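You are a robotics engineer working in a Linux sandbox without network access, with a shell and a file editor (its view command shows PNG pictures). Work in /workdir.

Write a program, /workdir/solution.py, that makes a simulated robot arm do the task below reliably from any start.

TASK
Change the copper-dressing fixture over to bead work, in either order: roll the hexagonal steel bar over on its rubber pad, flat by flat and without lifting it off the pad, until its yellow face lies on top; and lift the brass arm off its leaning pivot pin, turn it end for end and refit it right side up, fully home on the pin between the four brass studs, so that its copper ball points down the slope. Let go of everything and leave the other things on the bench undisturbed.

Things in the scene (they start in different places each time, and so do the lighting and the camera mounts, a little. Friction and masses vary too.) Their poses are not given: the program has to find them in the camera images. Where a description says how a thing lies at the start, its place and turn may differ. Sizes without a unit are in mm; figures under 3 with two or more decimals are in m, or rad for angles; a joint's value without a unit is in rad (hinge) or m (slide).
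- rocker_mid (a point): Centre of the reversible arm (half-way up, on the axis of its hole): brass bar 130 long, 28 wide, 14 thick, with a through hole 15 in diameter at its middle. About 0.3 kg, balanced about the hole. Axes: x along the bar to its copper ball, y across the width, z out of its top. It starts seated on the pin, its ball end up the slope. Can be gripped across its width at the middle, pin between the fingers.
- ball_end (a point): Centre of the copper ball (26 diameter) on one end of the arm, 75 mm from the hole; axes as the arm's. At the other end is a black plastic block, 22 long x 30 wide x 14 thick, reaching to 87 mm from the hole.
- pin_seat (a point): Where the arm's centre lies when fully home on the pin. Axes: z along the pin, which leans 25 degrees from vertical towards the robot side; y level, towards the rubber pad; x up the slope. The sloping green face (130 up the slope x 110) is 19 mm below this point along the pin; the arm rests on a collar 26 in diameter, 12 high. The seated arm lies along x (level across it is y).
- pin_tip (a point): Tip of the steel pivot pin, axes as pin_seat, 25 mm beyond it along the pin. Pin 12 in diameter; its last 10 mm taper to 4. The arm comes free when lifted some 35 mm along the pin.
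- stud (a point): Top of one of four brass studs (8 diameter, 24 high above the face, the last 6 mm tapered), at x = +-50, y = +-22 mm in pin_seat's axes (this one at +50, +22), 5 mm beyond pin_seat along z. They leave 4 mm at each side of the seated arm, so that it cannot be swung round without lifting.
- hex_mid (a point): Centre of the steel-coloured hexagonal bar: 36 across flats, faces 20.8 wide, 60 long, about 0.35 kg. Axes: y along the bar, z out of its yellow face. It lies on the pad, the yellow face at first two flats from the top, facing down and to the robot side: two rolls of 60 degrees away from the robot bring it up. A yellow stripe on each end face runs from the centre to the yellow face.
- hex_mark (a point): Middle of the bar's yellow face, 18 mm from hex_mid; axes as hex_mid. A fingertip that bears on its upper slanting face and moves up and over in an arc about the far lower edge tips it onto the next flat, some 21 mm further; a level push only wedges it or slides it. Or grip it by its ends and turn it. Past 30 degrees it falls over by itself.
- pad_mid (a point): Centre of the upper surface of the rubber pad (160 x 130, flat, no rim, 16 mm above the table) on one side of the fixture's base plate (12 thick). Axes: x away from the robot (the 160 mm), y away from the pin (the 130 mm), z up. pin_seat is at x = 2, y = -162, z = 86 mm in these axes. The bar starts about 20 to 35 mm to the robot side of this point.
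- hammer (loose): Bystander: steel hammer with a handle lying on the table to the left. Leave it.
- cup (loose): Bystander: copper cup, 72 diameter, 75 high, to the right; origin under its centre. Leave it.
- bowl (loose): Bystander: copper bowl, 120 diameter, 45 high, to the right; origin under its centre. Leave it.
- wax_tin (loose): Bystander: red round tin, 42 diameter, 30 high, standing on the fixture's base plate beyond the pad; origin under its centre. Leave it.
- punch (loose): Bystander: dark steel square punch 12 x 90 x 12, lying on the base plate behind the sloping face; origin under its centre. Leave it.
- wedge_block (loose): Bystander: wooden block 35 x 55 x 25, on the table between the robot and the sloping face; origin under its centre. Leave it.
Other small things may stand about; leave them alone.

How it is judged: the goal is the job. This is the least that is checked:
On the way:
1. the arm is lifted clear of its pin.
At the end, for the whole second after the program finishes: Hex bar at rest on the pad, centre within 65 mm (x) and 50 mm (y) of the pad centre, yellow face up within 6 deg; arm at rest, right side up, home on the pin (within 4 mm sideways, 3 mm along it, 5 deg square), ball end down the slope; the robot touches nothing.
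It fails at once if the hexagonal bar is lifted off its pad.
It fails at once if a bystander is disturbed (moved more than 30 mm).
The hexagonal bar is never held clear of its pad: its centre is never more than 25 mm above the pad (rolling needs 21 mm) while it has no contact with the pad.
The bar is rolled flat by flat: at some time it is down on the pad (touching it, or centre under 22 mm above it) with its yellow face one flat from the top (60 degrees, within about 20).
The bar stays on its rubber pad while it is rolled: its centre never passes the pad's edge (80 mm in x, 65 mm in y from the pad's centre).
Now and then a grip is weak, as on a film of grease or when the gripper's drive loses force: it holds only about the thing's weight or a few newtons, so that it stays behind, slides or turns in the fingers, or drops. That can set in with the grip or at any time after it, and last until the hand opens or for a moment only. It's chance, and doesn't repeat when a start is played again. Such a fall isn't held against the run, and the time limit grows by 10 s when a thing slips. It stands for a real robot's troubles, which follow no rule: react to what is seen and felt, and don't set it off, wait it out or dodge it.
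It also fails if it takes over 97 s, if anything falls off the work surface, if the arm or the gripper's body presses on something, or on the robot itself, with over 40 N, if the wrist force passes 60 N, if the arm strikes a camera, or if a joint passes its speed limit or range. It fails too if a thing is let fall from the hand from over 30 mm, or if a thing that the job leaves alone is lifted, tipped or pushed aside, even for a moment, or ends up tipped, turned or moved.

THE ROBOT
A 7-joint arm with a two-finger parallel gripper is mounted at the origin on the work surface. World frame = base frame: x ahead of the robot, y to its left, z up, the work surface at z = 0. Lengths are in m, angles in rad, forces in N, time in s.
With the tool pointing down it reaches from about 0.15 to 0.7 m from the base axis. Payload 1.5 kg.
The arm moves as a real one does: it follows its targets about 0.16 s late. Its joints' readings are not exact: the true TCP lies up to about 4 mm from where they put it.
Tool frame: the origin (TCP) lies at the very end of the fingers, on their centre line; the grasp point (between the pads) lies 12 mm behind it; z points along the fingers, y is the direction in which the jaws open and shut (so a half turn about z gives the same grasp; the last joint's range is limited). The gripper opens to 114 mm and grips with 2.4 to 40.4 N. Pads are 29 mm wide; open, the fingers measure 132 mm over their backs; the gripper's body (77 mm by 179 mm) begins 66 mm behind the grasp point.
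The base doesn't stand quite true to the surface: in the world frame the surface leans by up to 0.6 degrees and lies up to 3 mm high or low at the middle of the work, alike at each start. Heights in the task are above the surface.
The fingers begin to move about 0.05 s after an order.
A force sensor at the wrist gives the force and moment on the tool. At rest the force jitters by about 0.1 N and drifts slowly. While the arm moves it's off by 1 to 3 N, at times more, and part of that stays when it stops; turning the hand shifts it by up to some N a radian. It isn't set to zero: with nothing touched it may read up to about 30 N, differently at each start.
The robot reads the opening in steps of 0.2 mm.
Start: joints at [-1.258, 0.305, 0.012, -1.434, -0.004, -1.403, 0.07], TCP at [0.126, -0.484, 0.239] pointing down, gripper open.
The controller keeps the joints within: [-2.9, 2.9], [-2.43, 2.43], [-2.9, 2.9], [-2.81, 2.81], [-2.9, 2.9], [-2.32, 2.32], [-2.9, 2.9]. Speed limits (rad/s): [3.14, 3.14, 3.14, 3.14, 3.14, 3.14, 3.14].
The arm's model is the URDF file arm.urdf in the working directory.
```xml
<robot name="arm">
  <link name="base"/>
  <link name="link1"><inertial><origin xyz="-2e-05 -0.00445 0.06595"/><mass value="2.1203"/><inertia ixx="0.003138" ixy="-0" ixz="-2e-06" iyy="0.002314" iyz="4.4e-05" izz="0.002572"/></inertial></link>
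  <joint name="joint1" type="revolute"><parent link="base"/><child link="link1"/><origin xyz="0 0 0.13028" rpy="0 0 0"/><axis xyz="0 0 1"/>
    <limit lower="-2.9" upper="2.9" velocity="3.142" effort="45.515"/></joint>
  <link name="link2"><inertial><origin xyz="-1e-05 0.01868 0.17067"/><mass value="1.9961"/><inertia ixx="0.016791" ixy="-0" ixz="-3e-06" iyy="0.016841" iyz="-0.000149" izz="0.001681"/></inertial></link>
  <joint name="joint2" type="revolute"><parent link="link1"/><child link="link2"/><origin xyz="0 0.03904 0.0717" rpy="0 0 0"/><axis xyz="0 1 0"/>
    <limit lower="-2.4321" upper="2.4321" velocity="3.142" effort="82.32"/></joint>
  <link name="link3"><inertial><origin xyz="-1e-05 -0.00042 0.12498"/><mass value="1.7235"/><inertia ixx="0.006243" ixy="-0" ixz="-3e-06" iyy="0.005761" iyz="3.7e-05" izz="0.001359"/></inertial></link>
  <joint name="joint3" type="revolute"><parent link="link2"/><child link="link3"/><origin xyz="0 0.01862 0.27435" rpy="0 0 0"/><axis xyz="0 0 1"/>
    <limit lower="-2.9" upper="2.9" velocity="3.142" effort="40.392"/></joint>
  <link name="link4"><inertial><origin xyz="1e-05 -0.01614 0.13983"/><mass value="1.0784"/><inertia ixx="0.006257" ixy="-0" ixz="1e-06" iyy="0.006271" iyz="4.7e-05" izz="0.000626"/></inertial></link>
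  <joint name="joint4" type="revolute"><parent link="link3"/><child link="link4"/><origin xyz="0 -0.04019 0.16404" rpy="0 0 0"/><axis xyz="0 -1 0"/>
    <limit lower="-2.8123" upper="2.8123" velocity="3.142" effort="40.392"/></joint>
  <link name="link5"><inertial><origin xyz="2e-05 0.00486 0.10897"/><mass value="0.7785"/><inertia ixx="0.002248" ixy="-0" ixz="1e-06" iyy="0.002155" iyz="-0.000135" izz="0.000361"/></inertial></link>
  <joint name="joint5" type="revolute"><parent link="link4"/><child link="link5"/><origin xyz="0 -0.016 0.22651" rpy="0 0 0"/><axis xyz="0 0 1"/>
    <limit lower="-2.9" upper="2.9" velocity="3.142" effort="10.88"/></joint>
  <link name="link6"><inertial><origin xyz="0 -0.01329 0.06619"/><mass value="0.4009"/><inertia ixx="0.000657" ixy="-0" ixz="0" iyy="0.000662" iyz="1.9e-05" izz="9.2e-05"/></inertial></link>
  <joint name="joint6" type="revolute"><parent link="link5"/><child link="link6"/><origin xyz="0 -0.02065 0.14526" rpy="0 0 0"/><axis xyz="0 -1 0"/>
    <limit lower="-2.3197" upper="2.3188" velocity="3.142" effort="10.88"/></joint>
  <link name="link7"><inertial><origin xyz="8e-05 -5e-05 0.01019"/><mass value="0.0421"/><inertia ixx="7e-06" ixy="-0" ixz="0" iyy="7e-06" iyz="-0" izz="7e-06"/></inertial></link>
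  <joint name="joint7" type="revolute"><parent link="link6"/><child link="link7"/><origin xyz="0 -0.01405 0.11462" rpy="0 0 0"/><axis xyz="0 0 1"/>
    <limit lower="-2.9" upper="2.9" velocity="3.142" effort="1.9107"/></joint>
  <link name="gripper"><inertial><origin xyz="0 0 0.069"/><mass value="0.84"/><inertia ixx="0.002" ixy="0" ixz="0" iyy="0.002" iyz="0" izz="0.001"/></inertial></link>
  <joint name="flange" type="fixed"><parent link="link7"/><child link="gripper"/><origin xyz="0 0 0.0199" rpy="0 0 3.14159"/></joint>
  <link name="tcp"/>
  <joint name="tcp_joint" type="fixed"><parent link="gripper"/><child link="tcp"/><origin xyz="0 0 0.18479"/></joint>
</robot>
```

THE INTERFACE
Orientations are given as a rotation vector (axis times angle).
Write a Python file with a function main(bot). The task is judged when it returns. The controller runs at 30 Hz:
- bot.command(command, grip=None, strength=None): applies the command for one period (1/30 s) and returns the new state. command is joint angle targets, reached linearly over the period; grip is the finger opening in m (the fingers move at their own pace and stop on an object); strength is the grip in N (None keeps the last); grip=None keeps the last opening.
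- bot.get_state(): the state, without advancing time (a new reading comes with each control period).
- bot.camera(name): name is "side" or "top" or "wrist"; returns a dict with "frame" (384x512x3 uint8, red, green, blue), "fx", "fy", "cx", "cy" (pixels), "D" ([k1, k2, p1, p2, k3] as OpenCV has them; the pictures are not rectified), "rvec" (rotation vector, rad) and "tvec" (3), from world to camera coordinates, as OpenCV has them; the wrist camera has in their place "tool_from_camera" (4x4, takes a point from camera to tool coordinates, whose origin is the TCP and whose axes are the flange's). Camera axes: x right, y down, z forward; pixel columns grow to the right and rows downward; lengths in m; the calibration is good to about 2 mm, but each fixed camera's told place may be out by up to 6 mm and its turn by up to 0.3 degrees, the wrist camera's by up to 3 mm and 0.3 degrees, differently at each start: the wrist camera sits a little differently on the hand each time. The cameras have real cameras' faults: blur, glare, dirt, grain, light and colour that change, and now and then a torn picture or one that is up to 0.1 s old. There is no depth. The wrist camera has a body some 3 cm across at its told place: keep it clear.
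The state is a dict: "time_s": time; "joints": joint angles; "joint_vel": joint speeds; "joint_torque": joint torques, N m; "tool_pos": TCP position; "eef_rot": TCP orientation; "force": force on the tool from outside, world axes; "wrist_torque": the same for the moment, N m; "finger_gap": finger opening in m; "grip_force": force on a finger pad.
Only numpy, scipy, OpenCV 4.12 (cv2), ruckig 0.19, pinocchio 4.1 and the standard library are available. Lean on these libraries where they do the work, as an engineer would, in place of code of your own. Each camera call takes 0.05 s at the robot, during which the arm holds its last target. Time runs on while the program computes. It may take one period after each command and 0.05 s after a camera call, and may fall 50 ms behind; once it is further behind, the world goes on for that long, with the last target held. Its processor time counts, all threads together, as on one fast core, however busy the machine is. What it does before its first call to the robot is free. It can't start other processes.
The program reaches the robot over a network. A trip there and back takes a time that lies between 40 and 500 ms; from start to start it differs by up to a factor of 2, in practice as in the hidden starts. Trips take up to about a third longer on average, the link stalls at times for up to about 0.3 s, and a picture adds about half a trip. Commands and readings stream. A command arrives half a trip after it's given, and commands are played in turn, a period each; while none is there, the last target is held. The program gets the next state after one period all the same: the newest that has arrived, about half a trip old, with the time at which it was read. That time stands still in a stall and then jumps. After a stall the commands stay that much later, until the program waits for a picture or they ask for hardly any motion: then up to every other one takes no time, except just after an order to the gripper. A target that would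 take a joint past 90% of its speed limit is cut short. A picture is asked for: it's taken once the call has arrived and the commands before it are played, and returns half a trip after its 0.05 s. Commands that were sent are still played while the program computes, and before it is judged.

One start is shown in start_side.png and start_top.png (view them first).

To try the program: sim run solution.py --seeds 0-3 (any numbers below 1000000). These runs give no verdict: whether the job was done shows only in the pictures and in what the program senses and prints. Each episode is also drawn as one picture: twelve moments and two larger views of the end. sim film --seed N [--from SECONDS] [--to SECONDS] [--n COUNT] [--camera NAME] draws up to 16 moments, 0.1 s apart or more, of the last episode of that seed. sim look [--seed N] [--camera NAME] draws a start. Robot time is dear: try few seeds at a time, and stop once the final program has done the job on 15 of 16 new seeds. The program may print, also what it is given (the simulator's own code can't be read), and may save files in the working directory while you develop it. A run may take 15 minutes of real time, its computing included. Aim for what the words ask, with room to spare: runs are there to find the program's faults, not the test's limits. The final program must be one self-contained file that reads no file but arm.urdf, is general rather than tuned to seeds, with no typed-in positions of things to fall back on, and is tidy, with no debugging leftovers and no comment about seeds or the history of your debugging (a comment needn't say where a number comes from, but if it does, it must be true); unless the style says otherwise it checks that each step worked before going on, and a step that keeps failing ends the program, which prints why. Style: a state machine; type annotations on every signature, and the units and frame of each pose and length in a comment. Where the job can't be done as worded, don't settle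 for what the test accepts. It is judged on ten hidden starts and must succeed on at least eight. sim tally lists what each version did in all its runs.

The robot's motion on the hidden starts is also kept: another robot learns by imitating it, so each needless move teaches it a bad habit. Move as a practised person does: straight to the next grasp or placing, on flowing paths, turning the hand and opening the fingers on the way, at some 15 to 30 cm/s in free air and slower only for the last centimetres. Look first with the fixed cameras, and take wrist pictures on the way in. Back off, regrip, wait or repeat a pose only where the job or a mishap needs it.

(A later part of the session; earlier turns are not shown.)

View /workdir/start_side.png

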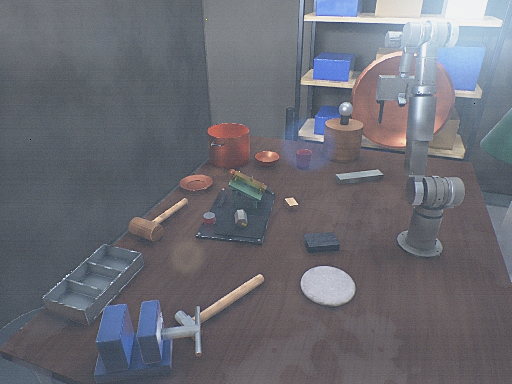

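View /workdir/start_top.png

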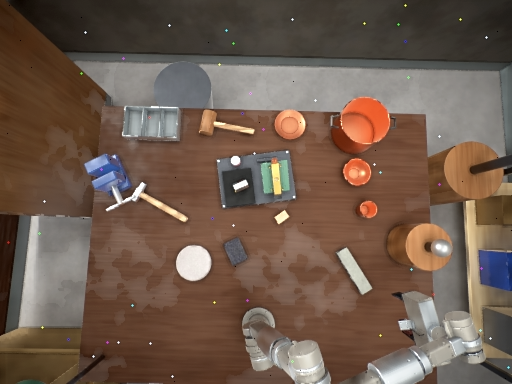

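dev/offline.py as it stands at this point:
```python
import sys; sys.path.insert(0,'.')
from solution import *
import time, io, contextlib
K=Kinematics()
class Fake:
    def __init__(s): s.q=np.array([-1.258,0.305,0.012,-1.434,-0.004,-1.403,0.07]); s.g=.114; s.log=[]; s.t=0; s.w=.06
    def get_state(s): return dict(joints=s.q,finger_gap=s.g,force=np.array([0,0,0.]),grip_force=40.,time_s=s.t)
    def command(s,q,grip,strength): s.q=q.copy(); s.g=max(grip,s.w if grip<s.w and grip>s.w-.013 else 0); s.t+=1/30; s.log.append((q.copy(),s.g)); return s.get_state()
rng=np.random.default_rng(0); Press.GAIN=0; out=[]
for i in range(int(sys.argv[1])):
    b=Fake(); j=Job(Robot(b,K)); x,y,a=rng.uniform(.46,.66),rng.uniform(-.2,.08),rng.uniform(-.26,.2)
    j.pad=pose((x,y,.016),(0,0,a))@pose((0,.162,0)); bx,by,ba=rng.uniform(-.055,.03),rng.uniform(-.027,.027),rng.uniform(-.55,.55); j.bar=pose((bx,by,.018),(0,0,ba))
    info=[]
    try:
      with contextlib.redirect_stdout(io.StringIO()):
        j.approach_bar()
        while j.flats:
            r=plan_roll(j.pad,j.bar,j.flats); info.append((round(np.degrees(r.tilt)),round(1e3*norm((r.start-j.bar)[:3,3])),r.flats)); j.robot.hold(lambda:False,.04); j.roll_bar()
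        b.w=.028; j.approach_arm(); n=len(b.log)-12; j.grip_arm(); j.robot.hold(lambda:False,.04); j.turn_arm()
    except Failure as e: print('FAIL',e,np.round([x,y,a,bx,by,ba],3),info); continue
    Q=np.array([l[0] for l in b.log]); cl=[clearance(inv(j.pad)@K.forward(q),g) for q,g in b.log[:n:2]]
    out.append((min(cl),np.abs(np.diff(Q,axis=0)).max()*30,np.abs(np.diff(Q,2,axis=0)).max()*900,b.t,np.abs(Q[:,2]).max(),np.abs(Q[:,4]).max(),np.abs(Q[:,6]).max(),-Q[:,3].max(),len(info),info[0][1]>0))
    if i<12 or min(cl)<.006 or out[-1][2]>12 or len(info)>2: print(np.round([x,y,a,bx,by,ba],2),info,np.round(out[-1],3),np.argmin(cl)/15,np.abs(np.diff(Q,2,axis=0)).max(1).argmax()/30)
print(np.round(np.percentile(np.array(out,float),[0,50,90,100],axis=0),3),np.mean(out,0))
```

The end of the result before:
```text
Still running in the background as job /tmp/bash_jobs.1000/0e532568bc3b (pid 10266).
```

```bash
cd /workdir; cat /tmp/bash_jobs.1000/0e532568bc3b/stdout | head -30; cat /tmp/bash_jobs.1000/0e532568bc3b/stderr; ps aux | grep offline | head; kill -- -$(cat /tmp/bash_jobs.1000/0e532568bc3b/pid)
```

```text
agent    10299  0.0  0.0   4320  2648 ?        S    08:32   0:00 grep offline
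```

```bash
cd /workdir; sed -i 's/        while j.flats:/        while j.flats:\n            if len(info)>3: raise Failure("loop")/' dev/offline.py; time timeout 300 python -u dev/offline.py 100
```

```text
FAIL loop [ 0.587 -0.124 -0.241 -0.054  0.017  0.454] [(-35, 0, 1), (-35, 0, 1), (-35, 0, 1), (-35, 0, 1)]
FAIL loop [ 0.581  0.004 -0.01   0.024  0.017 -0.547] [(-40, 25, 1), (-40, 25, 1), (-40, 25, 1), (-40, 25, 1)]
FAIL loop [ 0.631 -0.191  0.076 -0.04   0.02   0.046] [(-30, 0, 1), (-30, 0, 1), (-30, 0, 1), (-30, 0, 1)]
FAIL loop [ 0.52  -0.082 -0.247 -0.044  0.009  0.162] [(-30, 0, 1), (-30, 0, 1), (-30, 0, 1), (-30, 0, 1)]
FAIL loop [ 0.583 -0.093  0.199  0.028  0.01   0.166] [(-30, 27, 1), (-30, 27, 1), (-30, 27, 1), (-30, 27, 1)]
FAIL loop [ 0.598 -0.091 -0.198  0.006  0.001 -0.209] [(-40, 16, 1), (-40, 16, 1), (-40, 16, 1), (-40, 16, 1)]
FAIL loop [ 0.557  0.049  0.17  -0.025  0.004 -0.196] [(-35, 2, 1), (-35, 2, 1), (-35, 2, 1), (-35, 2, 1)]
FAIL there is no room to grip the bar [ 0.579 -0.105 -0.08   0.021 -0.015  0.136] []
FAIL loop [ 0.477  0.033  0.102 -0.035  0.02  -0.486] [(-35, 0, 1), (-35, 0, 1), (-35, 0, 1), (-35, 0, 1)]
FAIL loop [ 0.527 -0.158 -0.053  0.013 -0.015 -0.493] [(-35, 34, 1), (-35, 34, 1), (-35, 34, 1), (-35, 34, 1)]
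FAIL loop [ 0.541 -0.144 -0.218 -0.006 -0.011  0.189] [(-30, 14, 1), (-30, 14, 1), (-30, 14, 1), (-30, 14, 1)]
FAIL loop [ 0.5    0.064 -0.092 -0.046  0.007  0.47 ] [(-30, 0, 1), (-30, 0, 1), (-30, 0, 1), (-30, 0, 1)]
FAIL loop [ 0.548  0.067 -0.03  -0.019  0.006  0.545] [(-30, 5, 1), (-30, 5, 1), (-30, 5, 1), (-30, 5, 1)]
FAIL loop [ 0.65  -0.071  0.089 -0.013  0.002  0.314] [(0, 15, 0), (0, 15, 0), (0, 15, 0), (0, 15, 0)]
FAIL there is no room to grip the bar [ 0.543  0.006  0.067  0.024 -0.021  0.252] []
FAIL loop [ 0.645  0.071 -0.253  0.018  0.026  0.503] [(-5, 46, 0), (-5, 46, 0), (-5, 46, 0), (-5, 46, 0)]
FAIL loop [ 0.49   0.072  0.149  0.015 -0.001 -0.294] [(-40, 21, 1), (-40, 21, 1), (-40, 21, 1), (-40, 21, 1)]
FAIL loop [ 0.62   0.059 -0.138 -0.009 -0.003  0.474] [(0, 21, 0), (0, 21, 0), (0, 21, 0), (0, 21, 0)]
FAIL loop [ 0.468  0.005  0.023 -0.053  0.012 -0.532] [(-35, 0, 1), (-35, 0, 1), (-35, 0, 1), (-35, 0, 1)]
FAIL loop [ 0.612 -0.056  0.167 -0.049  0.018 -0.477] [(-35, 0, 1), (-35, 0, 1), (-35, 0, 1), (-35, 0, 1)]
FAIL loop [ 0.529 -0.08   0.184 -0.007 -0.013 -0.284] [(-30, 22, 1), (-30, 22, 1), (-30, 22, 1), (-30, 22, 1)]
FAIL loop [ 0.638 -0.137 -0.203 -0.03   0.005  0.059] [(-45, 0, 1), (-45, 0, 1), (-45, 0, 1), (-45, 0, 1)]
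FAIL loop [ 0.622 -0.043 -0.127 -0.02   0.017  0.139] [(-45, 0, 1), (-45, 0, 1), (-45, 0, 1), (-45, 0, 1)]
FAIL loop [ 0.652 -0.097 -0.006 -0.005  0.019 -0.39 ] [(-45, 0, 1), (-45, 0, 1), (-45, 0, 1), (-45, 0, 1)]
FAIL loop [ 0.541  0.055 -0.24   0.015 -0.005  0.363] [(0, 43, 0), (0, 43, 0), (0, 43, 0), (0, 43, 0)]
FAIL there is no room to grip the bar [ 0.462 -0.098 -0.224  0.    -0.012  0.223] []
FAIL loop [ 0.649 -0.164  0.138 -0.05  -0.006 -0.077] [(-45, 0, 1), (-45, 0, 1), (-45, 0, 1), (-45, 0, 1)]
FAIL loop [ 0.558  0.073  0.097 -0.029 -0.012  0.399] [(-30, 11, 1), (-30, 11, 1), (-30, 11, 1), (-30, 11, 1)]
FAIL loop [ 0.636 -0.057 -0.102  0.03  -0.01  -0.349] [(-45, 44, 1), (-45, 44, 1), (-45, 44, 1), (-45, 44, 1)]
FAIL loop [0.636 0.027 0.047 0.026 0.023 0.273] [(-50, 27, 1), (-50, 27, 1), (-50, 27, 1), (-50, 27, 1)]
FAIL loop [ 0.632 -0.131 -0.195  0.002  0.012 -0.366] [(-50, 7, 1), (-50, 7, 1), (-50, 7, 1), (-50, 7, 1)]
FAIL loop [ 0.539  0.055 -0.002 -0.006 -0.017  0.029] [(-30, 16, 1), (-30, 16, 1), (-30, 16, 1), (-30, 16, 1)]
FAIL there is no room to grip the bar [ 0.565 -0.175  0.192 -0.006 -0.027  0.3  ] []
FAIL loop [ 0.656 -0.035 -0.113 -0.039  0.009 -0.335] [(-45, 0, 1), (-45, 0, 1), (-45, 0, 1), (-45, 0, 1)]
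FAIL loop [ 0.576 -0.031  0.183 -0.049 -0.     0.269] [(-30, 0, 1), (-30, 0, 1), (-30, 0, 1), (-30, 0, 1)]
FAIL loop [ 0.495 -0.091 -0.231  0.007 -0.022 -0.115] [(-30, 34, 1), (-30, 34, 1), (-30, 34, 1), (-30, 34, 1)]
FAIL loop [ 0.635 -0.068  0.16   0.01   0.022 -0.41 ] [(-40, 9, 1), (-40, 9, 1), (-40, 9, 1), (-40, 9, 1)]
FAIL loop [ 0.475 -0.18   0.14  -0.001 -0.    -0.37 ] [(-30, 19, 1), (-30, 19, 1), (-30, 19, 1), (-30, 19, 1)]
FAIL loop [ 0.595 -0.111  0.067 -0.016  0.     0.319] [(-30, 0, 1), (-30, 0, 1), (-30, 0, 1), (-30, 0, 1)]
FAIL loop [ 0.479 -0.038 -0.169  0.014 -0.001  0.538] [(0, 40, 0), (0, 40, 0), (0, 40, 0), (0, 40, 0)]
FAIL loop [ 0.497  0.07   0.108 -0.014  0.017  0.113] [(-30, 0, 1), (-30, 0, 1), (-30, 0, 1), (-30, 0, 1)]
FAIL loop [ 0.591  0.056 -0.23   0.016 -0.006 -0.192] [(-45, 22, 1), (-45, 22, 1), (-45, 22, 1), (-45, 22, 1)]
FAIL loop [ 0.659  0.019 -0.037 -0.019  0.02  -0.455] [(-50, 0, 1), (-50, 0, 1), (-50, 0, 1), (-50, 0, 1)]
FAIL loop [ 0.602  0.021  0.108 -0.028  0.016 -0.302] [(-35, 0, 1), (-35, 0, 1), (-35, 0, 1), (-35, 0, 1)]
FAIL loop [ 0.532 -0.083 -0.011 -0.045 -0.005 -0.55 ] [(-40, 0, 1), (-40, 0, 1), (-40, 0, 1), (-40, 0, 1)]
FAIL loop [ 0.609  0.039 -0.196  0.005  0.017  0.53 ] [(0, 31, 0), (0, 31, 0), (0, 31, 0), (0, 31, 0)]
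FAIL loop [ 0.629 -0.081  0.191  0.028  0.     0.279] [(0, 54, 0), (0, 54, 0), (0, 54, 0), (0, 54, 0)]
FAIL there is no room to grip the bar [ 0.643 -0.067  0.137  0.005 -0.011  0.294] []
FAIL loop [ 0.574 -0.174 -0.08  -0.049 -0.001 -0.079] [(-40, 0, 1), (-40, 0, 1), (-40, 0, 1), (-40, 0, 1)]
FAIL loop [ 0.545 -0.036 -0.204  0.024  0.01   0.356] [(-30, 37, 1), (-30, 37, 1), (-30, 37, 1), (-30, 37, 1)]
FAIL loop [ 0.639 -0.037 -0.241  0.005  0.004  0.359] [(0, 31, 0), (0, 31, 0), (0, 31, 0), (0, 31, 0)]
FAIL loop [ 0.566  0.028  0.199 -0.025 -0.018 -0.119] [(-30, 21, 1), (-30, 21, 1), (-30, 21, 1), (-30, 21, 1)]
FAIL loop [ 0.611 -0.077  0.011 -0.044  0.012 -0.242] [(-30, 0, 1), (-30, 0, 1), (-30, 0, 1), (-30, 0, 1)]
FAIL loop [ 0.498  0.042 -0.    -0.014  0.022 -0.455] [(-40, 0, 1), (-40, 0, 1), (-40, 0, 1), (-40, 0, 1)]
FAIL loop [ 0.599 -0.108 -0.179  0.002 -0.007 -0.187] [(-40, 24, 1), (-40, 24, 1), (-40, 24, 1), (-40, 24, 1)]
FAIL loop [ 0.649 -0.144 -0.024 -0.053 -0.018  0.422] [(0, 40, 0), (0, 40, 0), (0, 40, 0), (0, 40, 0)]
FAIL there is no room to grip the bar [ 0.618 -0.044 -0.158 -0.008 -0.026  0.234] []
FAIL loop [ 0.603 -0.019  0.021 -0.049 -0.014  0.082] [(-50, 8, 1), (-50, 8, 1), (-50, 8, 1), (-50, 8, 1)]
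FAIL loop [ 0.539  0.078  0.165 -0.042  0.005  0.216] [(-30, 0, 1), (-30, 0, 1), (-30, 0, 1), (-30, 0, 1)]
FAIL loop [ 0.487 -0.112  0.069  0.022 -0.009 -0.287] [(-30, 38, 1), (-30, 38, 1), (-30, 38, 1), (-30, 38, 1)]
FAIL loop [ 0.624 -0.036 -0.041 -0.033 -0.023 -0.53 ] [(-40, 34, 1), (-40, 34, 1), (-40, 34, 1), (-40, 34, 1)]
FAIL loop [ 0.576 -0.146  0.189 -0.046 -0.003 -0.116] [(-45, 0, 1), (-45, 0, 1), (-45, 0, 1), (-45, 0, 1)]
FAIL loop [ 0.506  0.01   0.036  0.007 -0.023 -0.162] [(-30, 34, 1), (-30, 34, 1), (-30, 34, 1), (-30, 34, 1)]
FAIL loop [ 0.564 -0.081 -0.241 -0.039  0.024 -0.371] [(-30, 0, 1), (-30, 0, 1), (-30, 0, 1), (-30, 0, 1)]
FAIL loop [ 0.63   0.03  -0.08  -0.015  0.017  0.199] [(-50, 0, 1), (-50, 0, 1), (-50, 0, 1), (-50, 0, 1)]
FAIL loop [ 0.627  0.012  0.058  0.023  0.017 -0.353] [(-45, 24, 1), (-45, 24, 1), (-45, 24, 1), (-45, 24, 1)]
FAIL there is no room to grip the bar [ 0.61  -0.176 -0.064 -0.021 -0.016  0.482] []
FAIL there is no room to grip the bar [ 0.479 -0.199 -0.111  0.029 -0.013  0.364] []
FAIL loop [ 0.495 -0.036  0.181  0.006  0.026  0.082] [(-30, 0, 1), (-30, 0, 1), (-30, 0, 1), (-30, 0, 1)]
FAIL loop [ 0.657  0.034  0.098  0.021  0.007 -0.158] [(-50, 23, 1), (-50, 23, 1), (-50, 23, 1), (-50, 23, 1)]
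FAIL loop [ 0.566 -0.137  0.098 -0.041  0.004  0.039] [(-30, 0, 1), (-30, 0, 1), (-30, 0, 1), (-30, 0, 1)]
FAIL loop [ 0.594  0.013 -0.209 -0.002 -0.005  0.126] [(0, 27, 0), (0, 27, 0), (0, 27, 0), (0, 27, 0)]
FAIL loop [ 0.599 -0.036  0.077 -0.011 -0.002 -0.235] [(-30, 9, 1), (-30, 9, 1), (-30, 9, 1), (-30, 9, 1)]
FAIL loop [ 0.506 -0.005  0.06  -0.038  0.025  0.188] [(-30, 0, 1), (-30, 0, 1), (-30, 0, 1), (-30, 0, 1)]
FAIL loop [ 0.566  0.036 -0.036 -0.015 -0.013 -0.378] [(-30, 19, 1), (-30, 19, 1), (-30, 19, 1), (-30, 19, 1)]
FAIL loop [ 0.602  0.036  0.052 -0.024  0.004  0.07 ] [(-40, 0, 1), (-40, 0, 1), (-40, 0, 1), (-40, 0, 1)]
FAIL loop [ 0.647 -0.091 -0.184  0.02   0.021 -0.497] [(-55, 11, 1), (-55, 11, 1), (-55, 11, 1), (-55, 11, 1)]
FAIL loop [ 0.5   -0.022  0.103 -0.003 -0.017 -0.421] [(-30, 26, 1), (-30, 26, 1), (-30, 26, 1), (-30, 26, 1)]
FAIL loop [ 0.561  0.028 -0.16  -0.049  0.003 -0.339] [(-40, 0, 1), (-40, 0, 1), (-40, 0, 1), (-40, 0, 1)]
FAIL loop [ 0.473  0.017  0.118 -0.021 -0.011 -0.245] [(-30, 16, 1), (-30, 16, 1), (-30, 16, 1), (-30, 16, 1)]
FAIL loop [ 0.532 -0.038 -0.017 -0.025  0.007  0.193] [(-30, 0, 1), (-30, 0, 1), (-30, 0, 1), (-30, 0, 1)]
FAIL loop [ 0.572 -0.092  0.027 -0.005 -0.009 -0.216] [(-30, 21, 1), (-30, 21, 1), (-30, 21, 1), (-30, 21, 1)]
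FAIL loop [ 0.569 -0.029  0.021 -0.022  0.004  0.534] [(-30, 0, 1), (-30, 0, 1), (-30, 0, 1), (-30, 0, 1)]
FAIL loop [ 0.546  0.036 -0.223  0.019  0.024 -0.262] [(-35, 12, 1), (-35, 12, 1), (-35, 12, 1), (-35, 12, 1)]
FAIL loop [ 0.462 -0.065 -0.176  0.028  0.021  0.507] [(-30, 27, 1), (-30, 27, 1), (-30, 27, 1), (-30, 27, 1)]
FAIL there is no room to grip the bar [ 0.581 -0.056  0.123  0.    -0.014  0.478] []
FAIL loop [ 0.548  0.017 -0.03  -0.039 -0.011  0.082] [(-30, 6, 1), (-30, 6, 1), (-30, 6, 1), (-30, 6, 1)]
FAIL loop [ 0.489 -0.196 -0.06   0.01   0.006 -0.193] [(-30, 9, 1), (-30, 9, 1), (-30, 9, 1), (-30, 9, 1)]
FAIL loop [ 0.603 -0.064  0.2    0.011  0.018 -0.264] [(-30, 9, 1), (-30, 9, 1), (-30, 9, 1), (-30, 9, 1)]
FAIL loop [ 0.49  -0.144 -0.061 -0.011 -0.016  0.308] [(-25, 15, 1), (-25, 15, 1), (-25, 15, 1), (-25, 15, 1)]
FAIL loop [ 0.634 -0.112 -0.026 -0.004  0.012 -0.388] [(-40, 5, 1), (-40, 5, 1), (-40, 5, 1), (-40, 5, 1)]
FAIL loop [ 0.516  0.005  0.001  0.021 -0.003 -0.103] [(-30, 24, 1), (-30, 24, 1), (-30, 24, 1), (-30, 24, 1)]
FAIL loop [ 0.521 -0.135  0.039 -0.033  0.02  -0.252] [(-30, 0, 1), (-30, 0, 1), (-30, 0, 1), (-30, 0, 1)]
FAIL loop [ 0.595 -0.041  0.029  0.021 -0.018 -0.385] [(-35, 40, 1), (-35, 40, 1), (-35, 40, 1), (-35, 40, 1)]
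FAIL loop [ 0.484 -0.179 -0.014 -0.041  0.017 -0.525] [(-35, 0, 1), (-35, 0, 1), (-35, 0, 1), (-35, 0, 1)]
FAIL loop [ 0.535 -0.068 -0.16  -0.025 -0.015 -0.24 ] [(-30, 19, 1), (-30, 19, 1), (-30, 19, 1), (-30, 19, 1)]
FAIL loop [ 0.645 -0.083 -0.083 -0.003  0.009  0.176] [(-50, 0, 1), (-50, 0, 1), (-50, 0, 1), (-50, 0, 1)]
FAIL loop [ 0.477 -0.037  0.079  0.013  0.005 -0.406] [(-40, 19, 1), (-40, 19, 1), (-40, 19, 1), (-40, 19, 1)]
FAIL loop [ 0.477 -0.11   0.167 -0.015  0.021 -0.044] [(-30, 0, 1), (-30, 0, 1), (-30, 0, 1), (-30, 0, 1)]
FAIL loop [ 0.611 -0.064  0.066 -0.028  0.021 -0.258] [(-30, 0, 1), (-30, 0, 1), (-30, 0, 1), (-30, 0, 1)]
Traceback (most recent call last):
  File "/workdir/dev/offline.py", line 25, in <module>
    print(np.round(np.percentile(np.array(out,float),[0,50,90,100],axis=0),3),np.mean(out,0))
                   ~~~~~~~~~~~~~^^^^^^^^^^^^^^^^^^^^^^^^^^^^^^^^^^^^^^^^^^
IndexError: index -1 is out of bounds for axis 0 with size 0

real	0m15.605s
user	0m15.909s
sys	0m0.102s
```

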